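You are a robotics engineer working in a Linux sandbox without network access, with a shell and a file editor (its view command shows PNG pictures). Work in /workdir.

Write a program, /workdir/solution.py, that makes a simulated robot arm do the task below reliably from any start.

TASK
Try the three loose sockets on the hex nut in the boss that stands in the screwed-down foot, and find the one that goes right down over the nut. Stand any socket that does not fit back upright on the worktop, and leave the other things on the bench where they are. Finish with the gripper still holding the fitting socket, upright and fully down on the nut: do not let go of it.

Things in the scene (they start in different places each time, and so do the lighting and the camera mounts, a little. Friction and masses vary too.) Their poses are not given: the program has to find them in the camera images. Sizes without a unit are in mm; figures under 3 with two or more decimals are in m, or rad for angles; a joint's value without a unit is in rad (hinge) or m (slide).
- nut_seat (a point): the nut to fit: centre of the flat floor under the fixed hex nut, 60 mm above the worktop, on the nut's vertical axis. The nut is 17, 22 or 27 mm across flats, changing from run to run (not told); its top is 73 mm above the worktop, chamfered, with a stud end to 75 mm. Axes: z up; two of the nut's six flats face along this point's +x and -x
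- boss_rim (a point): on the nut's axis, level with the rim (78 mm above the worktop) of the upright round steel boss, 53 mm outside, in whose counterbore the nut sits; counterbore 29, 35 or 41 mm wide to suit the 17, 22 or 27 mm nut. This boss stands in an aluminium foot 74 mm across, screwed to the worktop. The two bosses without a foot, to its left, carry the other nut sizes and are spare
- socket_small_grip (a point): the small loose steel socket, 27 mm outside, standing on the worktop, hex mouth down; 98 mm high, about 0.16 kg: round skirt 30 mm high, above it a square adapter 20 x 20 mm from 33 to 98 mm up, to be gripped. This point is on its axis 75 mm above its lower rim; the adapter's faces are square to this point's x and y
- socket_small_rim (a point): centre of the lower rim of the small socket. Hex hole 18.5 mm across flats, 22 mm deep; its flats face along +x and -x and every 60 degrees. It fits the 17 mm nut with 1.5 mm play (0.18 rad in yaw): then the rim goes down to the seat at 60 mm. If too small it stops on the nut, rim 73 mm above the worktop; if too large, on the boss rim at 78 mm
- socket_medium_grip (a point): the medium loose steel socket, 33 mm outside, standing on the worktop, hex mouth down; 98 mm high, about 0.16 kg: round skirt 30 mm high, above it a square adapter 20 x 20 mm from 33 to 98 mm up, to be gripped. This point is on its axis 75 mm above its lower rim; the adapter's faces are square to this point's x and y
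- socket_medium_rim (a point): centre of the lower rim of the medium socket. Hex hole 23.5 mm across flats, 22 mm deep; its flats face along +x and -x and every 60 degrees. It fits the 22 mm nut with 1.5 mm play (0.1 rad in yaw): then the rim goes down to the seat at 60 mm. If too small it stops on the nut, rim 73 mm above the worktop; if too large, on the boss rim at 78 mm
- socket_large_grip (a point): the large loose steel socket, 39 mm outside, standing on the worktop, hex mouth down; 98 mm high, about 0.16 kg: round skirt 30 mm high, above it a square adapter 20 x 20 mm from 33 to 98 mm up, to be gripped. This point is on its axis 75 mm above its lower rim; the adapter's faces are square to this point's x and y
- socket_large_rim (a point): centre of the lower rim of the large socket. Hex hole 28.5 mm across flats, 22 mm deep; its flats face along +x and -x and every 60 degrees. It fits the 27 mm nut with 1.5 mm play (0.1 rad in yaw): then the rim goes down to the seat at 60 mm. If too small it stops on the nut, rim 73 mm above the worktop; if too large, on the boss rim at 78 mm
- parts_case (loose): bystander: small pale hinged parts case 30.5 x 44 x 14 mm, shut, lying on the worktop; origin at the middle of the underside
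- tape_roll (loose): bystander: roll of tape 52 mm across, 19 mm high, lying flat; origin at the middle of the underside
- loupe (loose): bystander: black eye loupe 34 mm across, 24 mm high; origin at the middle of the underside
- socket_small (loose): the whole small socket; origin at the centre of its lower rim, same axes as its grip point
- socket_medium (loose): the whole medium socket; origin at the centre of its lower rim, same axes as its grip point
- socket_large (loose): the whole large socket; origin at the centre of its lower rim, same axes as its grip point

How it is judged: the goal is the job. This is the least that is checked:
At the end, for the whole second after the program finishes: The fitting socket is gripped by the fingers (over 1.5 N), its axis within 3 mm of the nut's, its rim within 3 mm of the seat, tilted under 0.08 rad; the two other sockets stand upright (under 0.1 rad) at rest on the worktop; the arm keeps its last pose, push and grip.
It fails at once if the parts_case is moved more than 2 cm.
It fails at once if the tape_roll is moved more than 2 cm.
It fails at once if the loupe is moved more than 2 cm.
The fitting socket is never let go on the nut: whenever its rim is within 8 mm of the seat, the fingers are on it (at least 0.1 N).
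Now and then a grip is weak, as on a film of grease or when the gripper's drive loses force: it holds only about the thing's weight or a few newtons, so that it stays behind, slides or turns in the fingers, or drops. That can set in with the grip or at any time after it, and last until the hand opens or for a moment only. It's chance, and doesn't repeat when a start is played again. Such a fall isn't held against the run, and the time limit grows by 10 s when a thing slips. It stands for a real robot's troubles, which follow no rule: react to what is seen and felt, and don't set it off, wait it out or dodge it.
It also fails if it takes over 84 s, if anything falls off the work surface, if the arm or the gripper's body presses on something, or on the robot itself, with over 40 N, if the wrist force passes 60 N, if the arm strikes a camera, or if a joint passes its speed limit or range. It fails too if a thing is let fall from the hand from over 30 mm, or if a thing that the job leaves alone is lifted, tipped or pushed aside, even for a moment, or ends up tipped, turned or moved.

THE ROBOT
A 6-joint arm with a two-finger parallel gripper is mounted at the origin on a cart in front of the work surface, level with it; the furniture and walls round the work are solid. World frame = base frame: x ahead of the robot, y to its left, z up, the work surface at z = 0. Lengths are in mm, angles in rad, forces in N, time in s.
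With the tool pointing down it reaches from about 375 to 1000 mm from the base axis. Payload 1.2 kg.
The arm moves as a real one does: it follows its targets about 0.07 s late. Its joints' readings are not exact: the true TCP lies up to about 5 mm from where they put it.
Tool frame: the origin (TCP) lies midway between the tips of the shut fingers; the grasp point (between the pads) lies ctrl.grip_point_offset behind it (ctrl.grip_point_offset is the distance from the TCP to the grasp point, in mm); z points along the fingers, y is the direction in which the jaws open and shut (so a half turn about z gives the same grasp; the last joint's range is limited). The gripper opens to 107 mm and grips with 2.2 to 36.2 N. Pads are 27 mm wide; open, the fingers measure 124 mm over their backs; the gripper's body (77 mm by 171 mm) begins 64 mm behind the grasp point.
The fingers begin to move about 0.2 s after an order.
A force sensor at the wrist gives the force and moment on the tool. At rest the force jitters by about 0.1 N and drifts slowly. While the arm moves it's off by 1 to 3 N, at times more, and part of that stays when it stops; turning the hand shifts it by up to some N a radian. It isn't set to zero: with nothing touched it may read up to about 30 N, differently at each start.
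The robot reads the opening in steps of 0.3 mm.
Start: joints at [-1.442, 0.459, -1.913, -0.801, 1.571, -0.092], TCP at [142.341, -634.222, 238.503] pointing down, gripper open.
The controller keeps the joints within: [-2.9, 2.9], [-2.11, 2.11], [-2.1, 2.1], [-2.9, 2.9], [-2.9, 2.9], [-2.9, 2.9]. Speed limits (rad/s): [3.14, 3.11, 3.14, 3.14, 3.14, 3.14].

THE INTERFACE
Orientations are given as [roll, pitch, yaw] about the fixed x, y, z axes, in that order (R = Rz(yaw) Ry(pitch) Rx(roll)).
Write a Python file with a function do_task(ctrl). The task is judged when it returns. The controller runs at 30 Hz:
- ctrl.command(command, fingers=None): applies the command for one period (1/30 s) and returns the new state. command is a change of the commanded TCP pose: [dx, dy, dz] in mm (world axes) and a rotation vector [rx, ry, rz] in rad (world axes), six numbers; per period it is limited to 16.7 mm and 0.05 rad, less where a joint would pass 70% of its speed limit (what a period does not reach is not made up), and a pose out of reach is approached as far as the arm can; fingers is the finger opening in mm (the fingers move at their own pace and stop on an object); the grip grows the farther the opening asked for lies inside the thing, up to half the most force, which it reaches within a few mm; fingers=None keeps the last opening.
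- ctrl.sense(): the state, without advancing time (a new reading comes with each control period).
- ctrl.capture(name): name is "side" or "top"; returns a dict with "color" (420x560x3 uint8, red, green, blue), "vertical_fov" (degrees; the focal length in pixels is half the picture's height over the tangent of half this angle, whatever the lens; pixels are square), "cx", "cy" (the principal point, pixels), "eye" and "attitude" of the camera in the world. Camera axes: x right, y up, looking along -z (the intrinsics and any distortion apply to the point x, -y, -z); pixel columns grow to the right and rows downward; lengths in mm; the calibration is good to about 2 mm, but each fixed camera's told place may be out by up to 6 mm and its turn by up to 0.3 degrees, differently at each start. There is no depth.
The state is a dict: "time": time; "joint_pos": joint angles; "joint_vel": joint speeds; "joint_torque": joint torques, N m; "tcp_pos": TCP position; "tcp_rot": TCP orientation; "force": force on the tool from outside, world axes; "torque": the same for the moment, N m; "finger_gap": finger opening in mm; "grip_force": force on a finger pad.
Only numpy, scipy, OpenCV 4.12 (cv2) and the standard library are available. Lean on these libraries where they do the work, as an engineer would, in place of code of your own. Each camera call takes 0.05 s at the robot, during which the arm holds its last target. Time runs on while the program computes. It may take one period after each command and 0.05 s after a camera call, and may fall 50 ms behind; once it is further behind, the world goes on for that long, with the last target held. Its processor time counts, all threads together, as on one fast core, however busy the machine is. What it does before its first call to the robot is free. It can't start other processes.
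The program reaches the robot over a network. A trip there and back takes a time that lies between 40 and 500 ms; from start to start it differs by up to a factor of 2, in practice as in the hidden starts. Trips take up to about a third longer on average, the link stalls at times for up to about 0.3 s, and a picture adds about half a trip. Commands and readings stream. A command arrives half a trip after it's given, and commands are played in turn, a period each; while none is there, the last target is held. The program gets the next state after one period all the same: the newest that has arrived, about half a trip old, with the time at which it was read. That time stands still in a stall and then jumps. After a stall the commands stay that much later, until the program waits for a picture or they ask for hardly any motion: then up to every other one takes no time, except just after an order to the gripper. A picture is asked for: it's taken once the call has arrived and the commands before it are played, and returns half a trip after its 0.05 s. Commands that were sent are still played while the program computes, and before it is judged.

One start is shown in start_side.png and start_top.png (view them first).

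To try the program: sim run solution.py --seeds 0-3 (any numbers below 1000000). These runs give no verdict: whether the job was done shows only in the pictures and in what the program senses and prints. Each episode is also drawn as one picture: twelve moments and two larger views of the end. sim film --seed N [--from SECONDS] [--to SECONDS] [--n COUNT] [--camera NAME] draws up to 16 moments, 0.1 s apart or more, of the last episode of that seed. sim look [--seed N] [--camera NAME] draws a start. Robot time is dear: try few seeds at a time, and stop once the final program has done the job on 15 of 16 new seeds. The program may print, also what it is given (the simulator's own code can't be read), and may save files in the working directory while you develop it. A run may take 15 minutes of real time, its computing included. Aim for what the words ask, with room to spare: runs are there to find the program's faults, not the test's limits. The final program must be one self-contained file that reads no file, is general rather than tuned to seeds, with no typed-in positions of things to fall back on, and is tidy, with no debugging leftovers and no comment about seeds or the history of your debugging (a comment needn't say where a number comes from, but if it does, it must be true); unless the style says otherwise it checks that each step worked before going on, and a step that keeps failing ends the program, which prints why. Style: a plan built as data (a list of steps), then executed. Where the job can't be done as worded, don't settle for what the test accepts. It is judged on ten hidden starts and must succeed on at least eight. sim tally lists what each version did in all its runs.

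View /workdir/start_side.png

View /workdir/start_top.png

```bash
cd /workdir; ls -la; sim --help; nproc; python3 -c "import scipy,cv2,numpy;print(scipy.__version__,cv2.__version__,numpy.__version__)"; python3 -c "import matplotlib"
```

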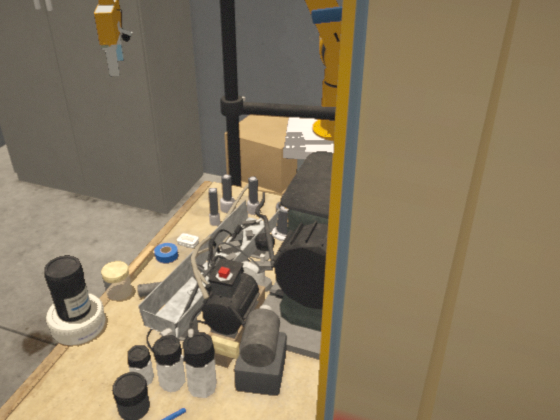

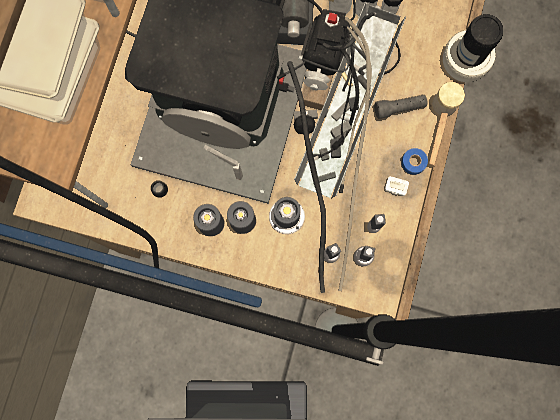

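```text
total 712
drwxr-xr-x  3 agent agent   4096 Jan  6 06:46 .
drwxr-xr-x 23 root  root    4096 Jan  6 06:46 ..
drwxr-xr-x  2 agent agent   4096 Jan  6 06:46 pics
-rw-r--r--  1 agent agent 326907 Jan  1  1970 start_side.png
-rw-r--r--  1 agent agent 387606 Jan  1  1970 start_top.png
usage: sim [-h] {run,look,film,tally} ...

positional arguments:
  {run,look,film,tally}

options:
  -h, --help            show this help message and exit
4
1.16.1 4.12.0 2.3.5
Traceback (most recent call last):
  File "<string>", line 1, in <module>
    import matplotlib
ModuleNotFoundError: No module named 'matplotlib'
```

```bash
cd /workdir; sim run --help; sim look --help; sim film --help; ls pics
cat > probe.py <<'E'
import numpy as np, cv2, pickle, time
def do_task(ctrl):
    s=ctrl.sense(); print(s, ctrl.grip_point_offset, [a for a in dir(ctrl) if not a.startswith('_')])
    out={}
    for n in ('top','side'):
        c=ctrl.capture(n); print({k:v for k,v in c.items() if k!='color'}, ctrl.sense()['time'])
        out[n]=[c]+[ctrl.capture(n)]
    import os
    os.makedirs('data',exist_ok=True)
    k=len(os.listdir('data'))
    pickle.dump(out,open('data/p%02d.pkl'%k,'wb'))
E
sim run probe.py --seeds 0-0
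```

```text
usage: sim run [-h] [--seeds SEEDS] [--film] program

positional arguments:
  program

options:
  -h, --help     show this help message and exit
  --seeds SEEDS
  --film
usage: sim look [-h] [--seed SEED] [--camera CAMERA]

options:
  -h, --help       show this help message and exit
  --seed SEED
  --camera CAMERA
usage: sim film [-h] [--seed SEED] [--from START] [--to STOP] [--n N]
                [--camera CAMERA]

options:
  -h, --help       show this help message and exit
  --seed SEED
  --from START
  --to STOP
  --n N
  --camera CAMERA
seed 0: ran (2.65 s)
  peaks (forces smoothed over 0.04 s; joint_speed as a share of its limit): {'wrist_N': 0.02, 'joint_speed': 0.0}
  printed:
    {'time': 0.0, 'joint_pos': array([-1.44241648,  0.45911559, -1.91325327, -0.80003334,  1.57080284,
           -0.09244002]), 'joint_vel': array([ 3.71198783e-04,  1.28914242e-05, -9.74145045e-04,  4.59500560e-04,
           -9.47442772e-04, -1.44543886e-04]), 'joint_torque': array([ 2.39422222e-02, -2.08634091e+01,  8.19027546e+00, -1.97940000e+00,
           -8.44885525e-03,  1.08062287e-02]), 'tcp_pos': array([ 142.29083902, -633.91428371,  237.86989892]), 'tcp_rot': array([-3.14144408e+00,  1.53202099e-03, -1.34997635e+00]), 'force': array([  6.71660412,  12.90328313, -21.61261387]), 'torque': array([ 0.4524211 , -0.02400786,  0.12727286]), 'grip_force': 0.0, 'finger_gap': 106.64999999999999} 11.5 ['MotionError', 'capture', 'command', 'grip_point_offset', 'sense']
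    {'vertical_fov': 34.42579919952193, 'cx': 285.48240362139404, 'cy': 207.65210555066207, 'eye': array([ 325.6128282 ,  -87.82342474, 1364.7806099 ]), 'attitude': array([ 0.19665396, -0.0024231 , -1.56822422])} 0.2333
    {'vertical_fov': 40.1480836528278, 'cx': 281.7754695121343, 'cy': 206.35675197098436, 'eye': array([1648.92466699,  -51.35562477,  808.66246454]), 'attitude': array([0.98213707, 0.01218568, 1.62585928])} 0.9
1 run
```

```bash
cd /workdir; sim run probe.py --seeds 1-7 | grep -E "seed|vertical"; sim look --seed 1; ls pics data; sim look --seed 1 --camera foo
```

```text
seed 1: ran (2.74 s)
    {'vertical_fov': 34.42579919952193, 'cx': 285.48240362139404, 'cy': 207.65210555066207, 'eye': array([ 325.38905845,  -98.51401929, 1360.29685746]), 'attitude': array([ 0.17224311, -0.00344338, -1.58983784])} 0.25
    {'vertical_fov': 40.1480836528278, 'cx': 281.7754695121343, 'cy': 206.35675197098436, 'eye': array([1666.50697143,  -46.36402197,  831.86502836]), 'attitude': array([0.96479492, 0.0092416 , 1.63551175])} 1.0083
seed 2: ran (2.36 s)
    {'vertical_fov': 34.42579919952193, 'cx': 285.48240362139404, 'cy': 207.65210555066207, 'eye': array([ 311.6609811 , -106.03858487, 1389.16582908]), 'attitude': array([ 0.19159674,  0.00838545, -1.59975091])} 0.25
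    {'vertical_fov': 40.1480836528278, 'cx': 281.7754695121343, 'cy': 206.35675197098436, 'eye': array([1671.58604302,  -51.41667383,  826.95210223]), 'attitude': array([0.96992109, 0.01285528, 1.60272334])} 0.75
seed 3: ran (2.81 s)
    {'vertical_fov': 34.42579919952193, 'cx': 285.48240362139404, 'cy': 207.65210555066207, 'eye': array([ 326.91129142, -106.4647063 , 1384.08273398]), 'attitude': array([ 0.1791602 ,  0.00503083, -1.58310742])} 0.2583
    {'vertical_fov': 40.1480836528278, 'cx': 281.7754695121343, 'cy': 206.35675197098436, 'eye': array([1648.53865489,  -53.87340279,  823.64860901]), 'attitude': array([ 0.9545811 , -0.01737818,  1.62030948])} 1.05
seed 4: ran (2.39 s)
    {'vertical_fov': 34.42579919952193, 'cx': 285.48240362139404, 'cy': 207.65210555066207, 'eye': array([ 327.57913219, -100.30729356, 1356.89459675]), 'attitude': array([ 0.19848602,  0.00573046, -1.64590382])} 0.2083
    {'vertical_fov': 40.1480836528278, 'cx': 281.7754695121343, 'cy': 206.35675197098436, 'eye': array([1655.52409919,  -45.09362438,  832.42711744]), 'attitude': array([ 0.96744742, -0.02357054,  1.66305265])} 0.7583
seed 5: ran (2.45 s)
    {'vertical_fov': 34.42579919952193, 'cx': 285.48240362139404, 'cy': 207.65210555066207, 'eye': array([ 301.99825541, -100.12276492, 1386.90279769]), 'attitude': array([ 0.20379975,  0.00338439, -1.60850318])} 0.1167
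    {'vertical_fov': 40.1480836528278, 'cx': 281.7754695121343, 'cy': 206.35675197098436, 'eye': array([1677.46280105,  -56.55801694,  817.74525535]), 'attitude': array([0.9804756 , 0.01509887, 1.59281535])} 0.8083
seed 6: ran (2.83 s)
    {'vertical_fov': 34.42579919952193, 'cx': 285.48240362139404, 'cy': 207.65210555066207, 'eye': array([ 309.77831252, -118.84641872, 1387.80093892]), 'attitude': array([ 1.87925700e-01,  5.64755003e-04, -1.54724448e+00])} 0.2667
    {'vertical_fov': 40.1480836528278, 'cx': 281.7754695121343, 'cy': 206.35675197098436, 'eye': array([1651.77253311,  -56.41614219,  832.88200017]), 'attitude': array([ 0.95429463, -0.00208657,  1.59982563])} 0.95
seed 7: ran (2.22 s)
    {'vertical_fov': 34.42579919952193, 'cx': 285.48240362139404, 'cy': 207.65210555066207, 'eye': array([ 326.70902967,  -89.58840128, 1357.01803137]), 'attitude': array([ 0.18053299, -0.0246792 , -1.58632985])} 0.1583
    {'vertical_fov': 40.1480836528278, 'cx': 281.7754695121343, 'cy': 206.35675197098436, 'eye': array([1650.72436783,  -70.37141496,  802.91979813]), 'attitude': array([ 0.98406553, -0.01770212,  1.62353948])} 0.6417
picture: /workdir/pics/look_1.png
data:
p00.pkl
p01.pkl
p02.pkl
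p03.pkl
p04.pkl
p05.pkl
p06.pkl
p07.pkl

pics:
look_1.png
refused: cameras: side, top
```

```bash
cd /workdir; cat > v.py <<'E'
import pickle,cv2,numpy as np,glob
T=[];S=[]
for f in sorted(glob.glob('data/p0*.pkl')):
    d=pickle.load(open(f,'rb'))
    T.append(cv2.resize(d['top'][0]['color'][130:330,130:450,::-1],None,fx=2.5,fy=2.5,interpolation=cv2.INTER_CUBIC))
    S.append(cv2.resize(d['side'][0]['color'][120:280,130:370,::-1],None,fx=3,fy=3,interpolation=cv2.INTER_CUBIC))
g=lambda L:np.vstack([np.hstack(L[i:i+2]) for i in range(0,len(L),2)])
cv2.imwrite('t.png',g(T));cv2.imwrite('s.png',g(S))
E
python3 v.py
```

View /workdir/t.png

View /workdir/s.png

View /workdir/pics/look_1.png

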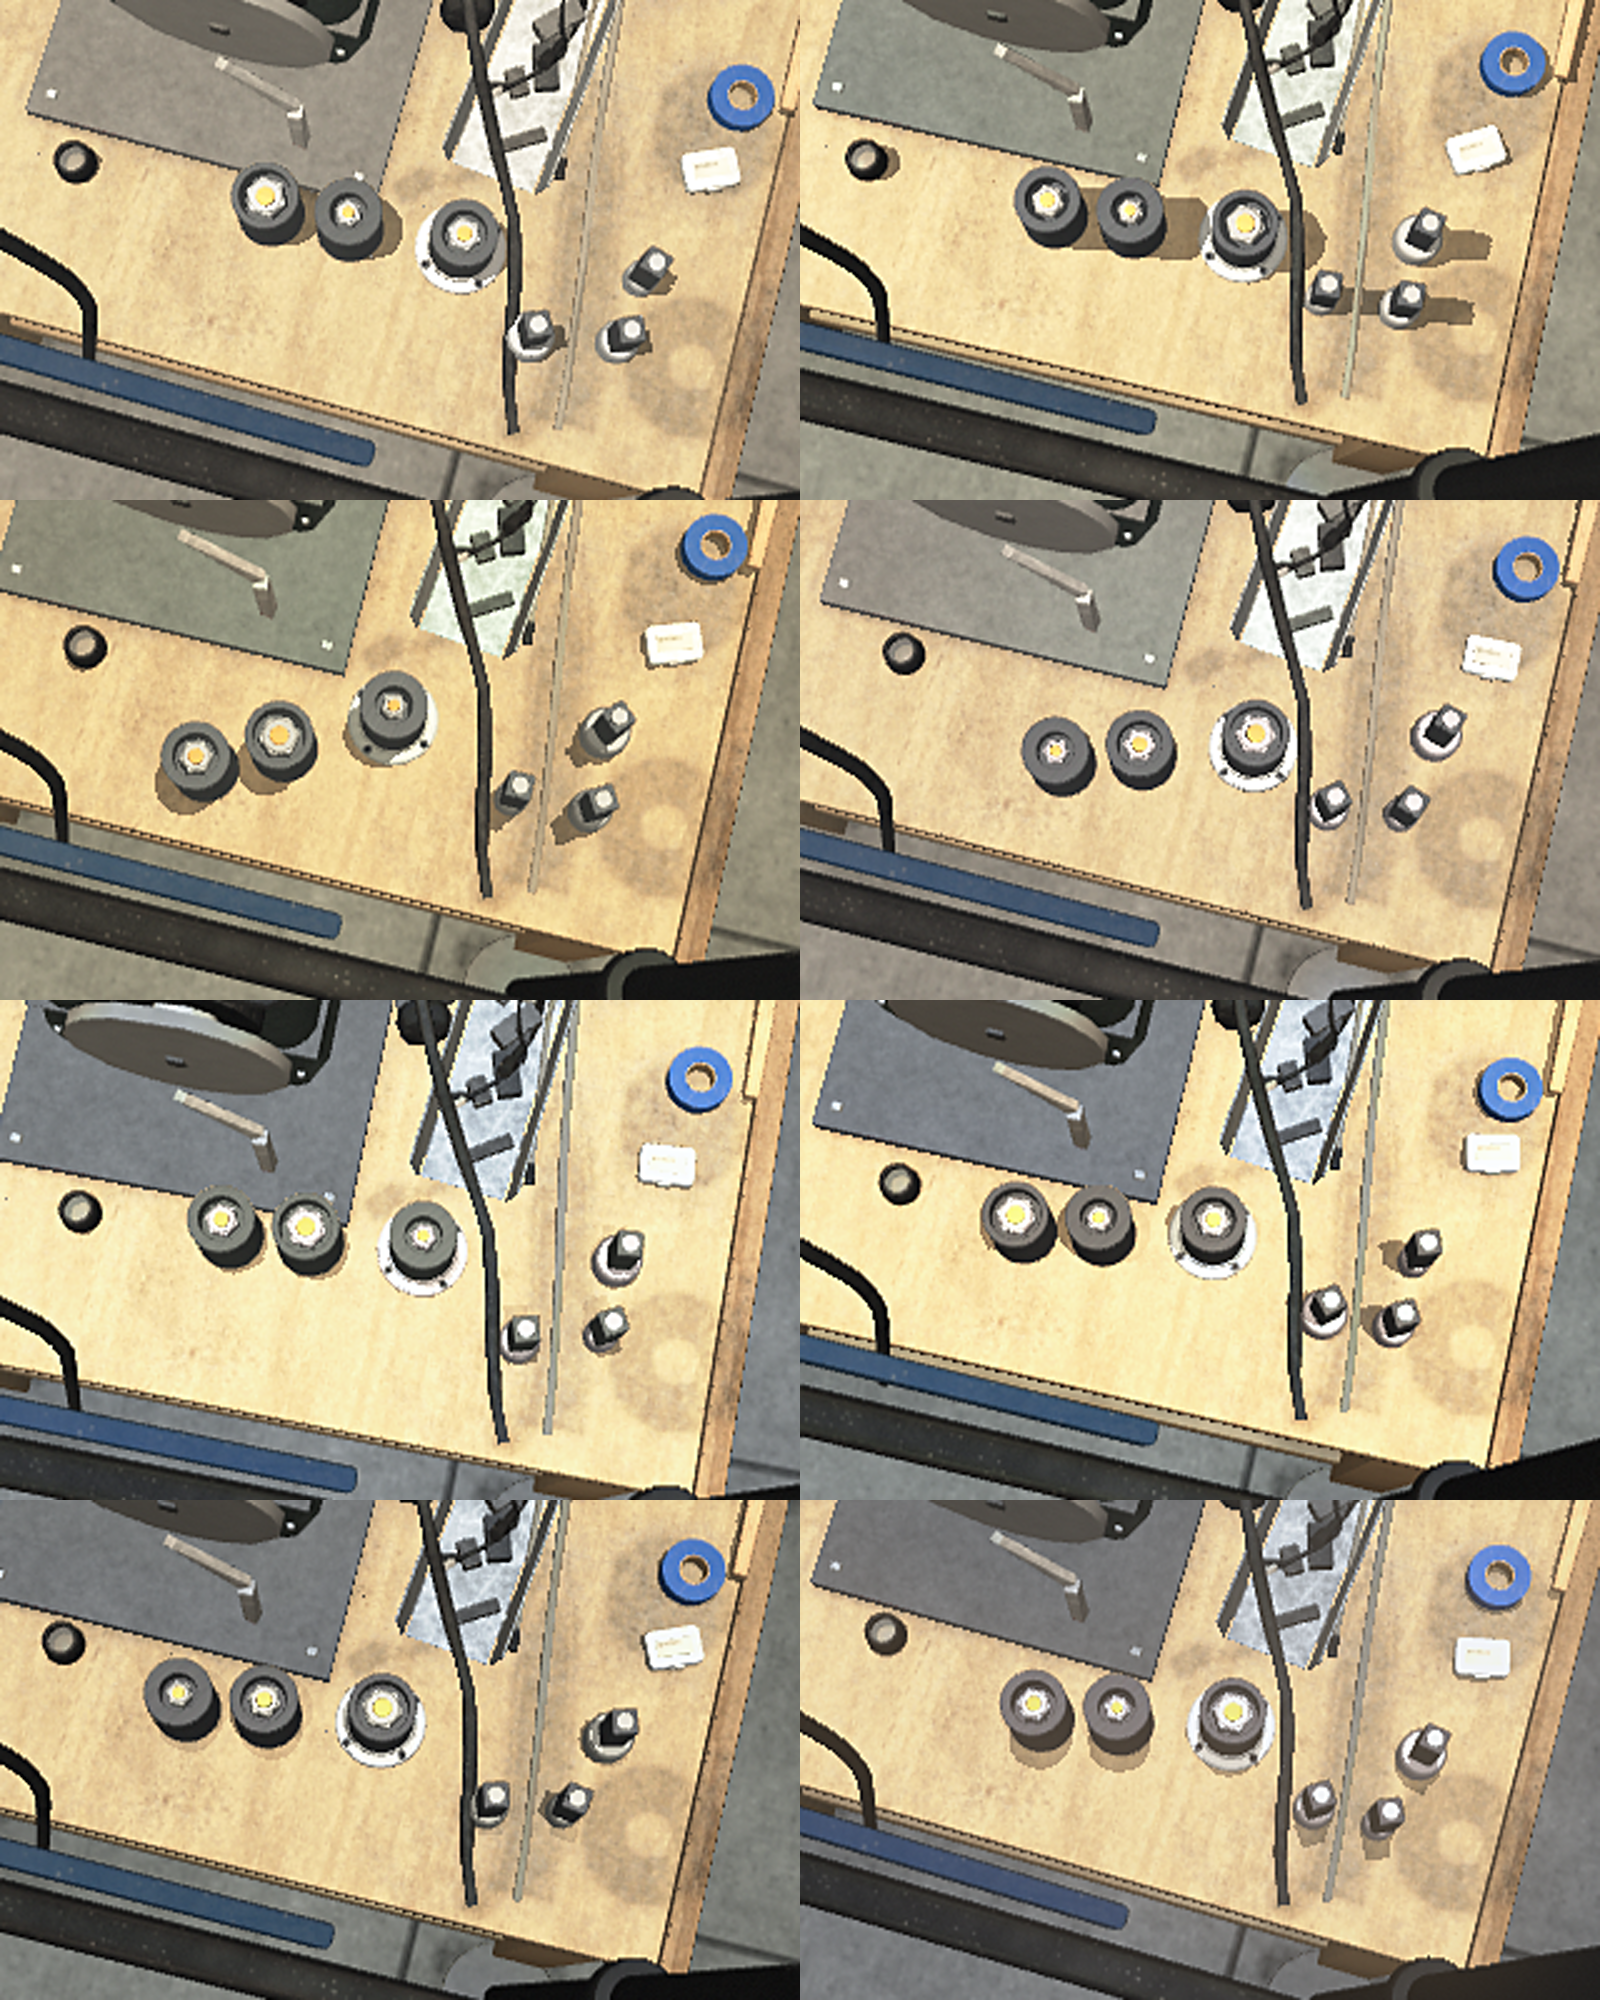

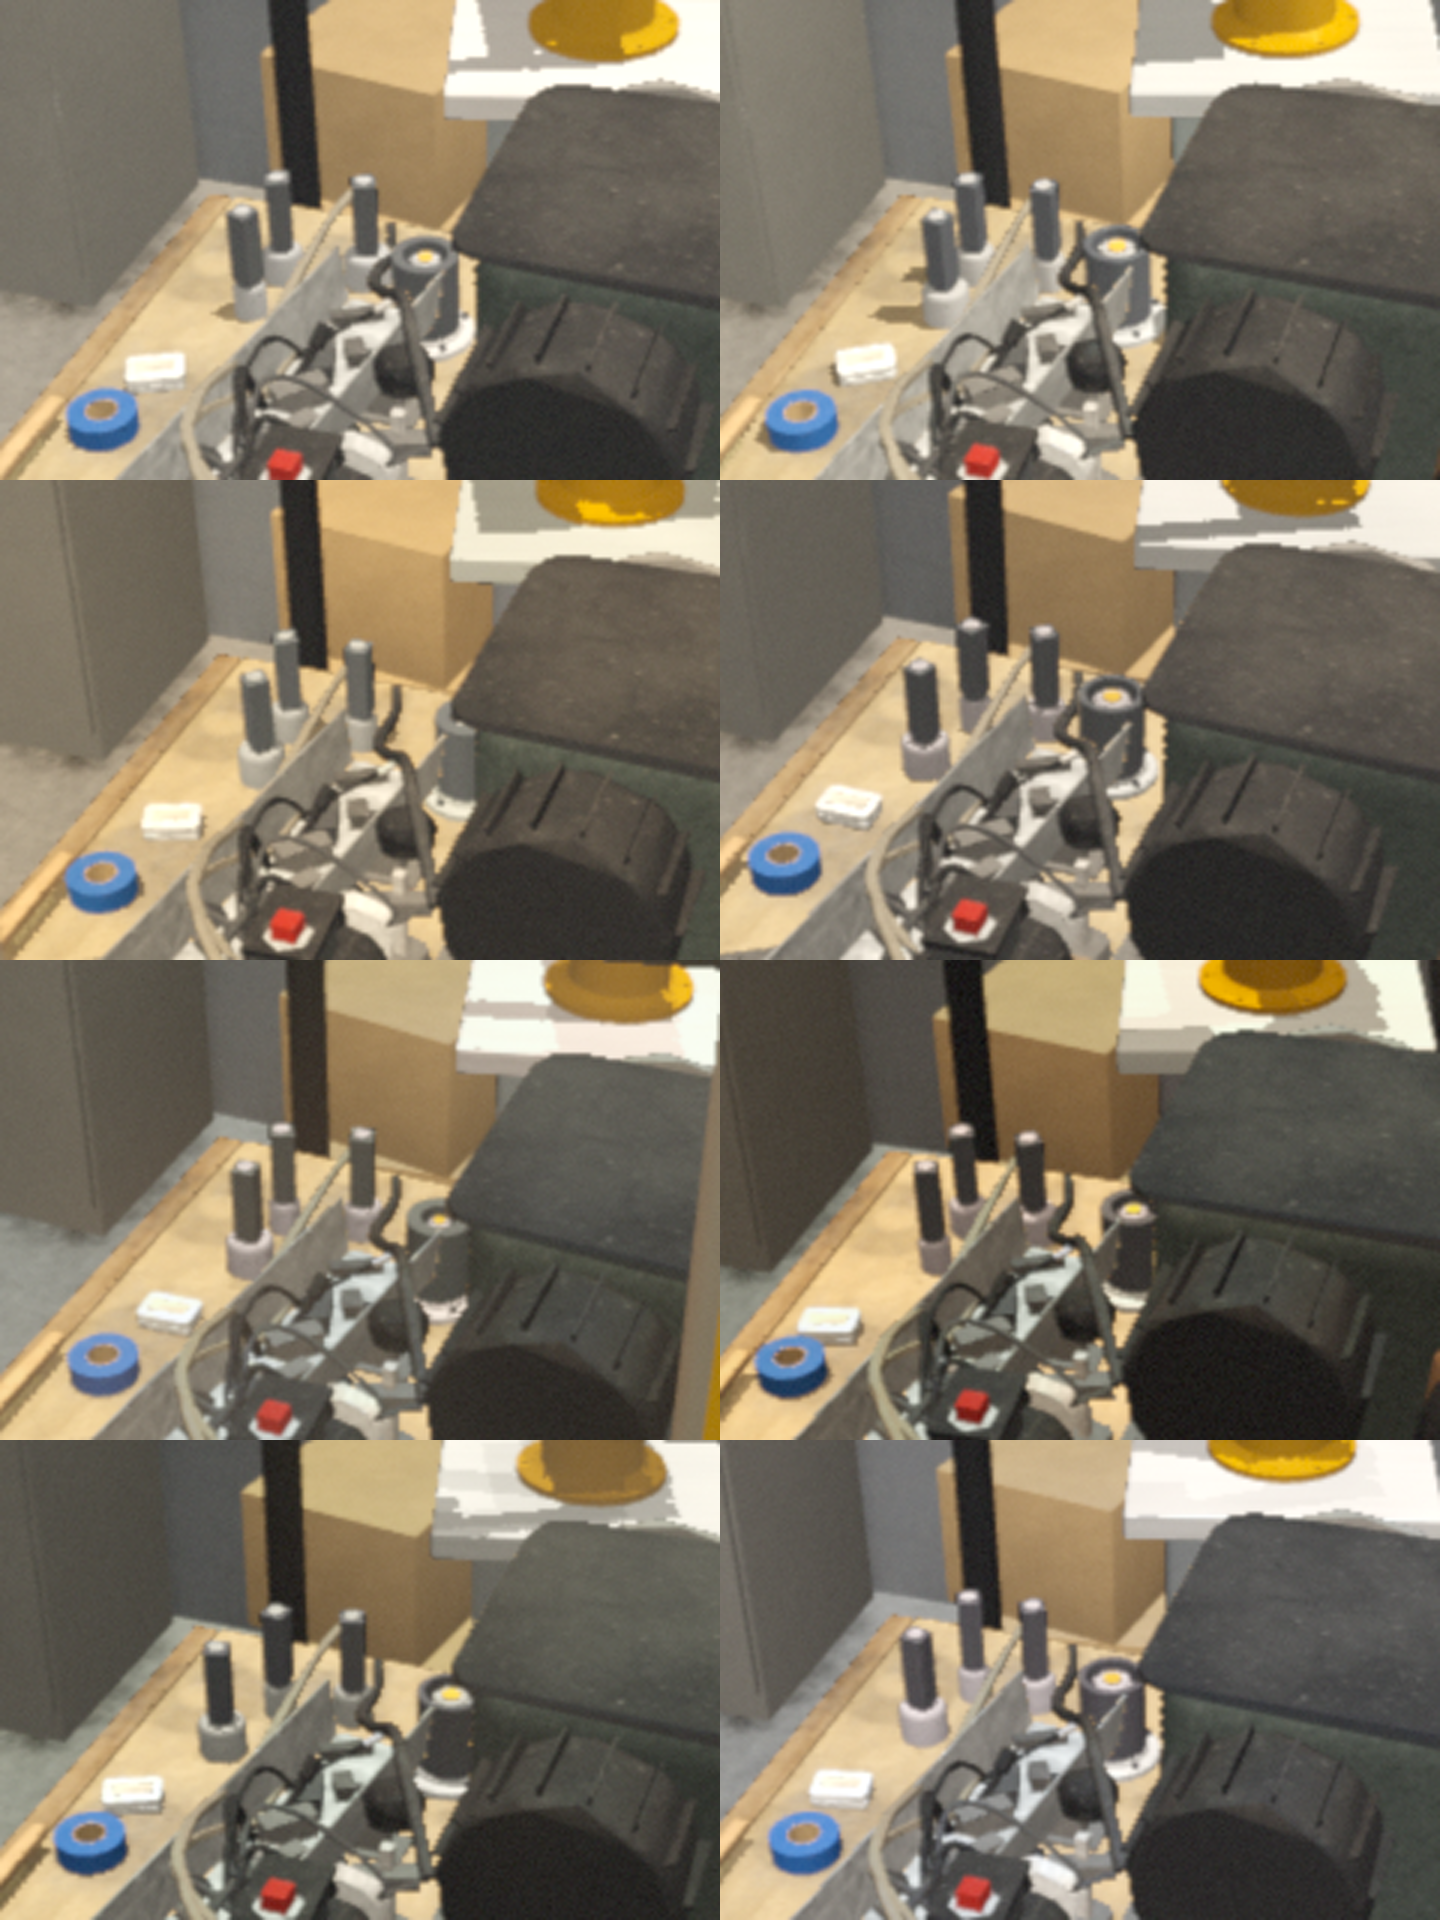

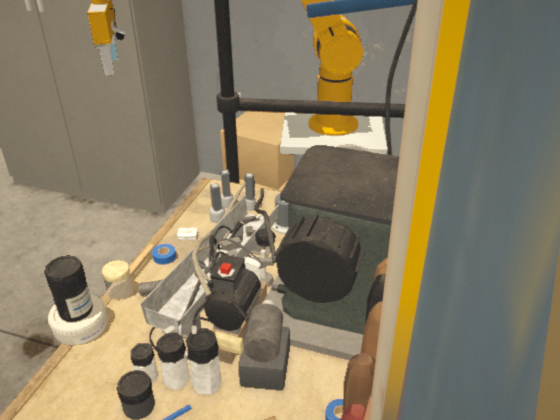

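```bash
cd /workdir; cat > v.py <<'E'
import pickle,cv2,numpy as np,glob
for k in (1,2):
  d=pickle.load(open('data/p%02d.pkl'%k,'rb'))
  cv2.imwrite('t%d.png'%k,cv2.resize(d['top'][0]['color'][:,:,::-1],None,fx=3,fy=3,interpolation=cv2.INTER_CUBIC))
  cv2.imwrite('s%d.png'%k,cv2.resize(d['side'][0]['color'][:,:,::-1],None,fx=3,fy=3,interpolation=cv2.INTER_CUBIC))
E
python3 v.py; sim run probe.py --seeds 1-1 --film | tail -3; ls pics
```

View /workdir/t1.png

View /workdir/s1.png

```text
    {'vertical_fov': 34.42579919952193, 'cx': 285.48240362139404, 'cy': 207.65210555066207, 'eye': array([ 325.38905845,  -98.51401929, 1360.29685746]), 'attitude': array([ 0.17224311, -0.00344338, -1.58983784])} 0.25
    {'vertical_fov': 40.1480836528278, 'cx': 281.7754695121343, 'cy': 206.35675197098436, 'eye': array([1666.50697143,  -46.36402197,  831.86502836]), 'attitude': array([0.96479492, 0.0092416 , 1.63551175])} 1.0083
1 run
look_1.png
```

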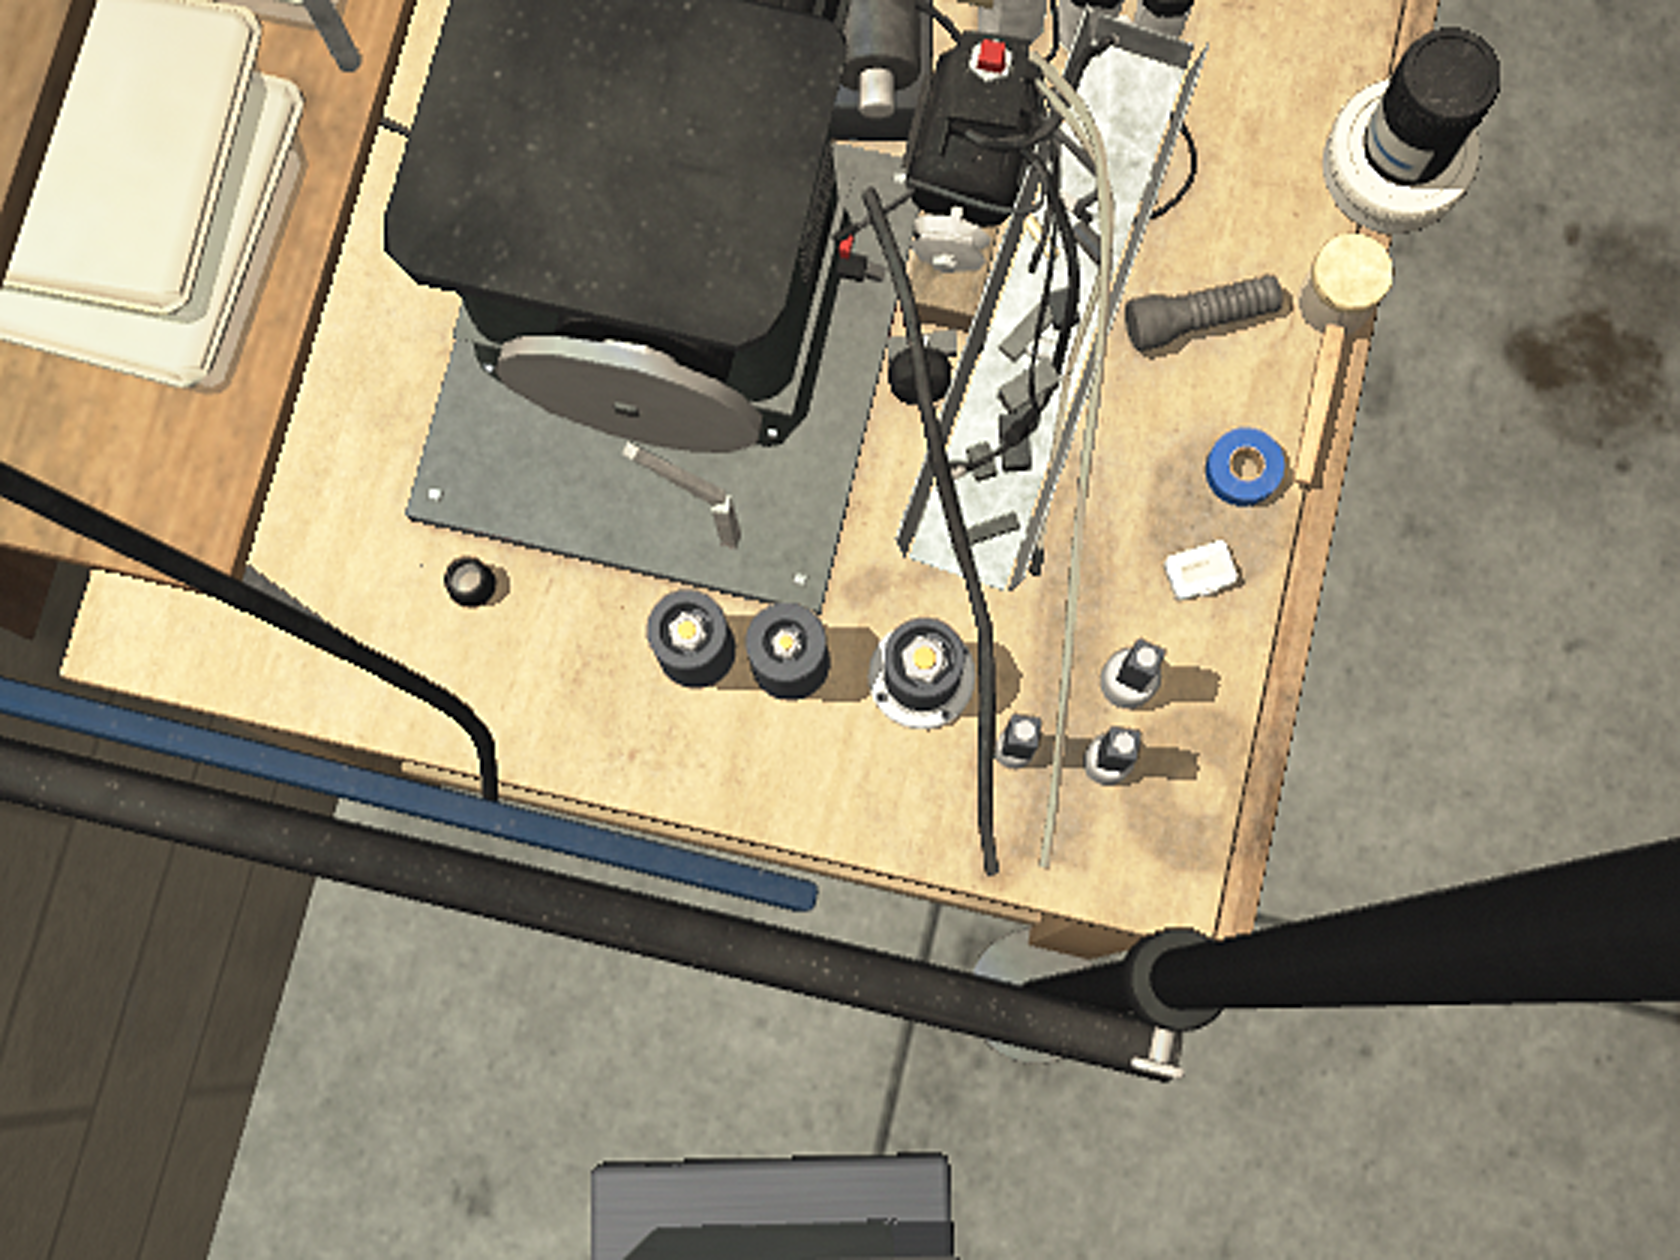

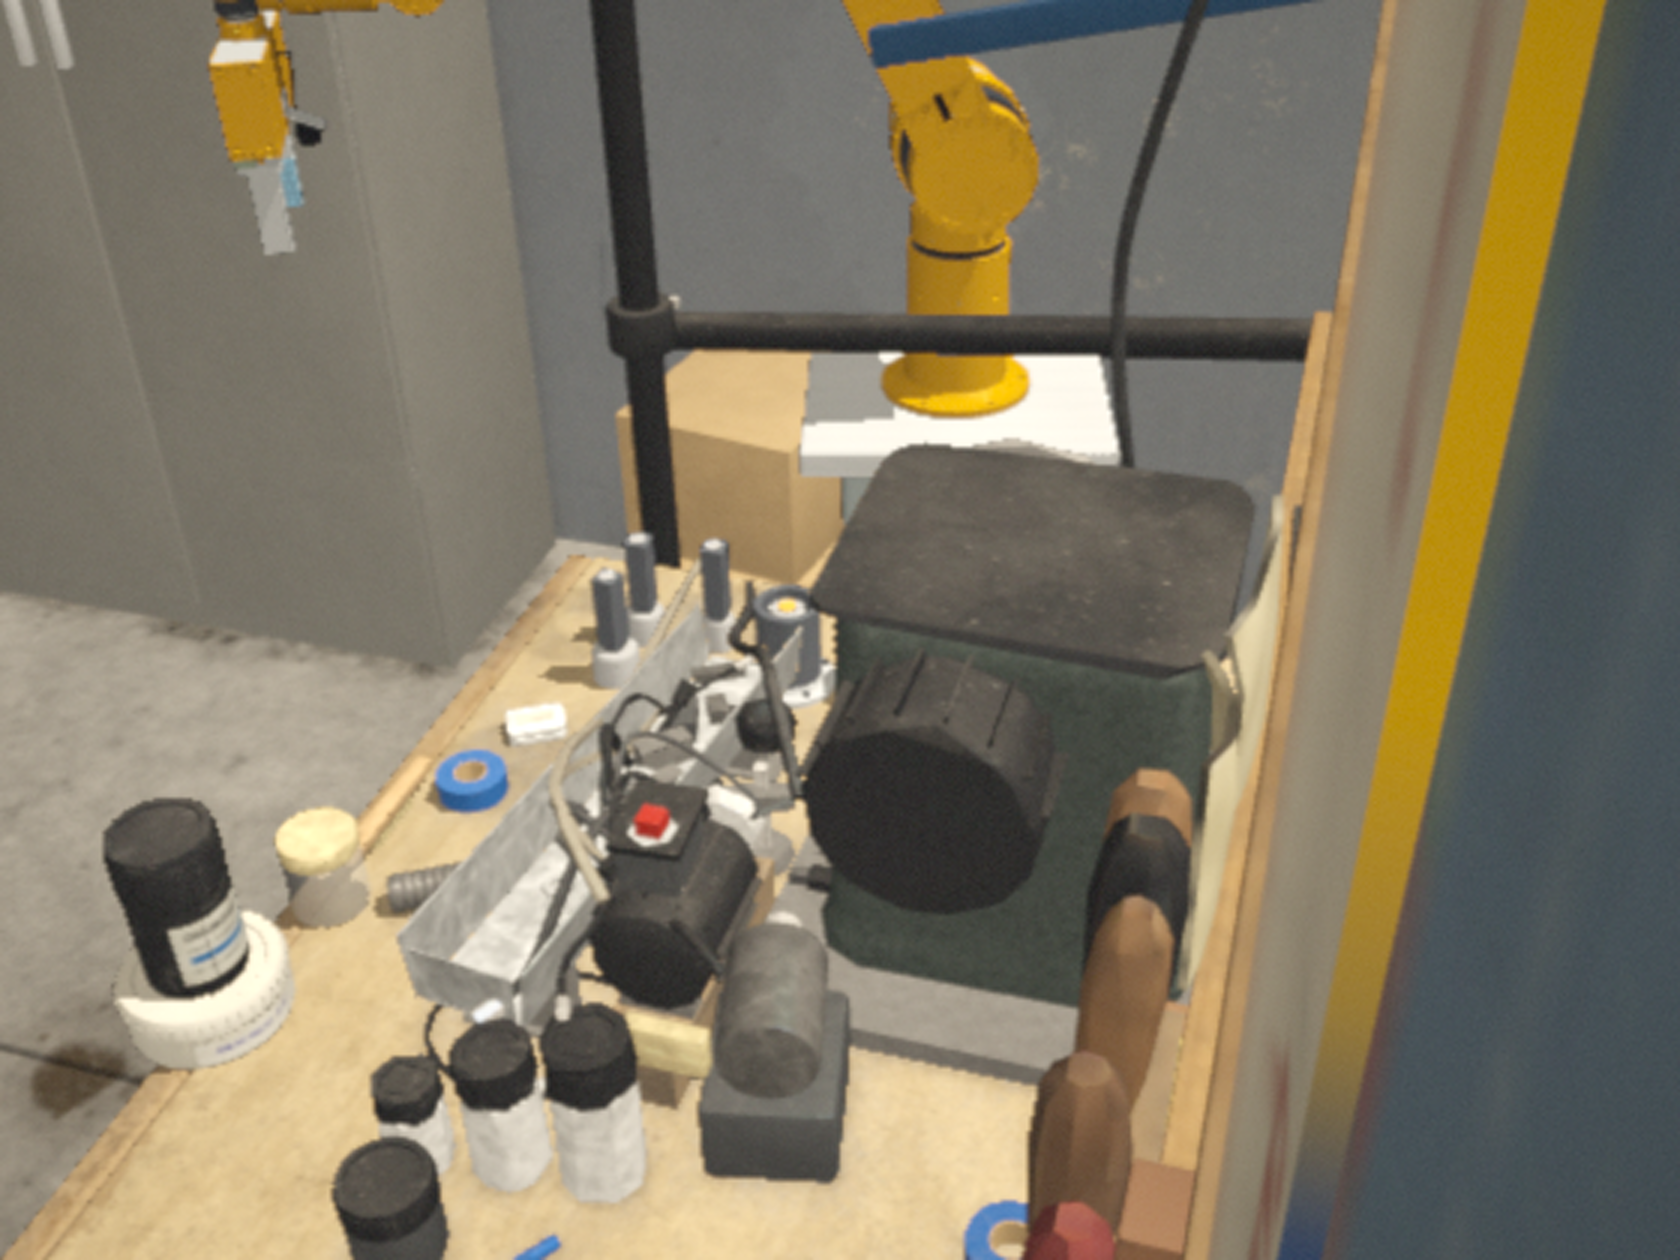

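```bash
cd /workdir; cat > geo.py <<'E'
import pickle,numpy as np
from scipy.spatial.transform import Rotation as Rot
class Cam:
    def __init__(s,c):
        s.f=210/np.tan(np.radians(c['vertical_fov'])/2); s.c=np.array([c['cx'],c['cy']]); s.eye=np.array(c['eye']); s.R=Rot.from_euler('xyz',c['attitude']).as_matrix()*[1,-1,-1]
    def ray(s,uv):
        d=s.R@np.r_[(np.array(uv)-s.c)/s.f,1]; return d/np.linalg.norm(d)
    def at(s,uv,z):
        d=s.ray(uv); return s.eye+d*(z-s.eye[2])/d[2]
    def proj(s,p):
        q=(np.asarray(p,float)-s.eye)@s.R; return q[...,:2]/q[...,2:]*s.f+s.c
def tri(a,ua,b,ub):
    d1,d2=a.ray(ua),b.ray(ub); t=np.linalg.lstsq(np.c_[d1,-d2],b.eye-a.eye,rcond=None)[0]
    p,q=a.eye+t[0]*d1,b.eye+t[1]*d2; return ((p+q)/2).round(),np.linalg.norm(p-q).round(1)
if __name__=='__main__':
    d=pickle.load(open('data/p01.pkl','rb')); T=Cam(d['top'][0]);S=Cam(d['side'][0])
    u=lambda x,y:((x-1)/3,(y-1)/3)
    for n,a,b in [('collar',(1175,978),(641,322)),('blue end',(812,897),(875,48)),('sockA',(1148,657),(607,575)),('sockB',(1124,742),(639,539)),('sockC',(1024,730),(713,545)),('stud',(925,657),(787,606)),('tape',(1246,463),(471,771)),('red',(992,52),(652,815)),('jar',(1452,75),(160,830)),('cork',(1353,270),(318,835)),('cable',(990,872),(750,583)),('machine',(760,345),(900,452))]:
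        print(n,*tri(T,u(*a),S,u(*b)))
    # rail and bar: intersect planes
    def line(a1,a2,b1,b2):
        n=np.cross(S.ray(u(*b1)),S.ray(u(*b2)))
        for a in (a1,a2):
            r=T.ray(u(*a)); print('  ',(T.eye+r*((S.eye-T.eye)@n)/(r@n)).round())
    print('rail');line((0,768),(1130,1040),(700,330),(1300,338))
    print('blue');line((0,703),(812,897),(875,48),(1200,5))
    print('post');line((1175,978),(1680,918),(614,0),(658,560))
    print('cable');line((490,790),(440,690),(1120,400),(1130,220))
    print('base',S.proj([0,0,0])*3+1, 'tcp',S.proj([142,-634,238])*3+1)
E
python3 geo.py; sim film --seed 0 --n 2; ls pics
```

```text
collar [ 329. -277.  211.] 1.3
blue end [367. -78. 451.] 2.5
sockA [ 536. -288.   90.] 3.9
sockB [ 481. -270.   89.] 3.5
sockC [ 491. -207.   90.] 1.1
stud [ 545. -145.   67.] 2.2
tape [ 685. -375.   12.] 3.9
red [ 919. -198.  174.] 4.1
jar [ 906. -499.  147.] 7.1
cork [ 808. -448.   56.] 6.0
cable [ 407. -187.   -2.] 0.2
machine [689. -54. 285.] 2.7
rail
   [464. 380. 259.]
   [ 295. -253.  188.]
blue
   [457. 269. 520.]
   [367. -79. 451.]
post
   [ 329. -278.  210.]
   [ 327. -272.  966.]
cable
   [450. 117. 194.]
   [481. 108. 378.]
base [954.22010799 374.38957896] tcp [284.36747171 210.2971316 ]
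picture: /workdir/pics/part_0_0.png
look_1.png
part_0_0.png
```

```bash
cd /workdir; cat > probe2.py <<'E'
import numpy as np, pickle
def do_task(ctrl):
    L=[];I=[]
    def mv(d,n):
        for i in range(n):
            w=(1-np.cos(2*np.pi*(i+.5)/n))/n
            L.append(ctrl.command(np.array(d)*w))
        for i in range(12): L.append(ctrl.command(np.zeros(6)))
        s=L[-1];print(s['time'],s['tcp_pos'].round(),s['joint_pos'].round(3),s['force'].round(1))
        I.append((s,ctrl.capture('side'),ctrl.capture('top')))
    u=np.array([np.cos(-1.35),np.sin(-1.35),0])
    mv([0,0,100,0,0,0],25)
    mv([*(-u*150),0,0,0.5],30)
    mv([0,0,120,0,0,0],25)
    mv([*(-u*150),0,0,-0.5],30)
    mv([30,0,80,0.2,0.2,0],25)
    mv([*(-u*60),-0.2,-0.2,0],30)
    pickle.dump((L,I),open('kin.pkl','wb'))
E
sim run probe2.py --seeds 1-1; ls pics
```

```text
seed 1: ran (13.5 s)
  peaks (forces smoothed over 0.04 s; joint_speed as a share of its limit): {'wrist_N': 2.98, 'joint_speed': 0.36}
  printed:
    1.1417 [ 142. -634.  339.] [-1.442  0.333 -1.785 -0.547  1.571 -0.092] [  1.7 -12.2  -6. ]
    3.275 [ 111. -495.  345.] [-1.468  0.078 -2.101 -0.603  1.57  -0.618] [  3.3 -10.9  -5.9]
    5.2167 [ 111. -494.  464.] [-1.468 -0.029 -1.864 -0.255  1.57  -0.618] [  3.  -10.5  -5.5]
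    7.3083 [  78. -349.  465.] [-1.52  -0.34  -2.094 -0.176  1.573 -0.17 ] [  1.6 -12.4  -5.3]
    9.2833 [ 108. -348.  545.] [-1.347 -0.216 -1.731  0.303  1.425  0.022] [  2.5 -12.4  -6.5]
    11.3833 [  95. -290.  545.] [-1.454 -0.461 -1.938  0.1    1.574 -0.104] [  2.3 -12.4  -5.4]
seed 1 drawn, picture: /workdir/pics/film_10_1.png
1 run
film_10_1.png
look_1.png
part_0_0.png
```

View /workdir/pics/film_10_1.png

```bash
cd /workdir; cat > kin.py <<'E'
import pickle,numpy as np
from scipy.optimize import least_squares
from scipy.spatial.transform import Rotation as Rot
def fk(q,p):
    h,a,b,c,d,e=p[:6]
    r=np.array([np.cos(q[0]),np.sin(q[0]),0]);t=np.array([-np.sin(q[0]),np.cos(q[0]),0]);z=np.array([0,0,1.])
    v=lambda x:r*np.sin(x)+z*np.cos(x)
    a2=q[1];a3=a2-q[2];a4=a3+q[3]
    S=h*z;E=S+a*v(a2);W=E+b*v(a3);W2=W+c*v(a4)+d*t
    tool=np.sin(q[4])*v(a4+np.pi/2)+p[6]*np.cos(q[4])*t
    return S,E,W,W2,W2+e*tool
if __name__=='__main__':
    L,I=pickle.load(open('kin.pkl','rb'))
    for sg in (1,-1):
        f=lambda p:np.concatenate([fk(s['joint_pos'],[*p,sg])[-1]-s['tcp_pos'] for s in L])
        r=least_squares(f,[270,400,400,100,60,250]);print(r.x.round(1),np.abs(r.fun).max())
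E
python3 kin.py
```

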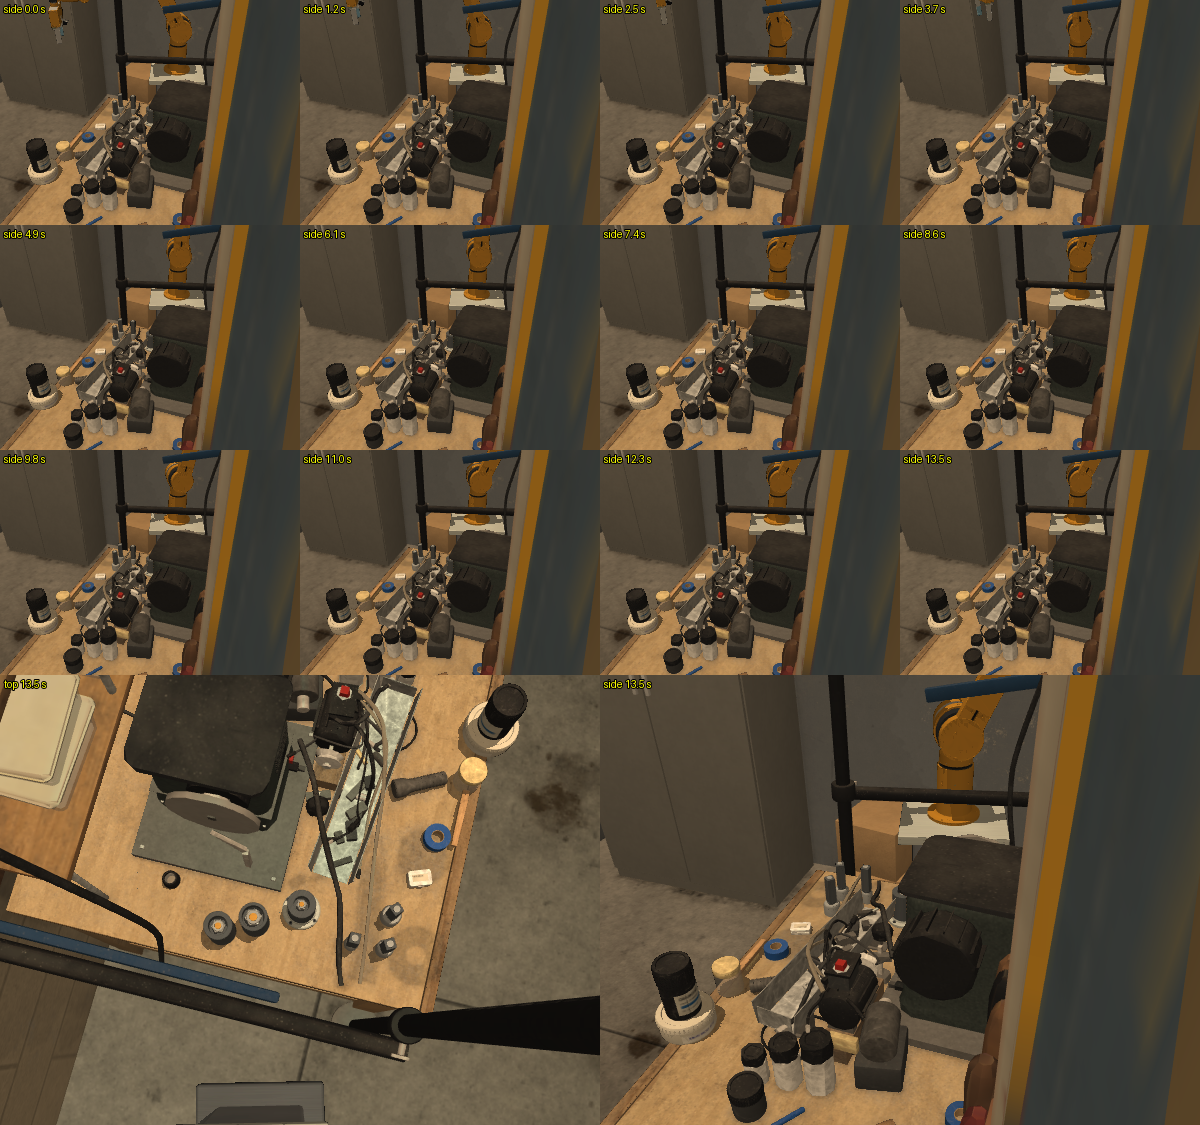

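```text
[113.2 534.6 380.  147.5  52.6  82.2] 40.60139344724456
[263.6 518.4 379.2 153.8  60.  217.8] 3.979039320256561e-13
```

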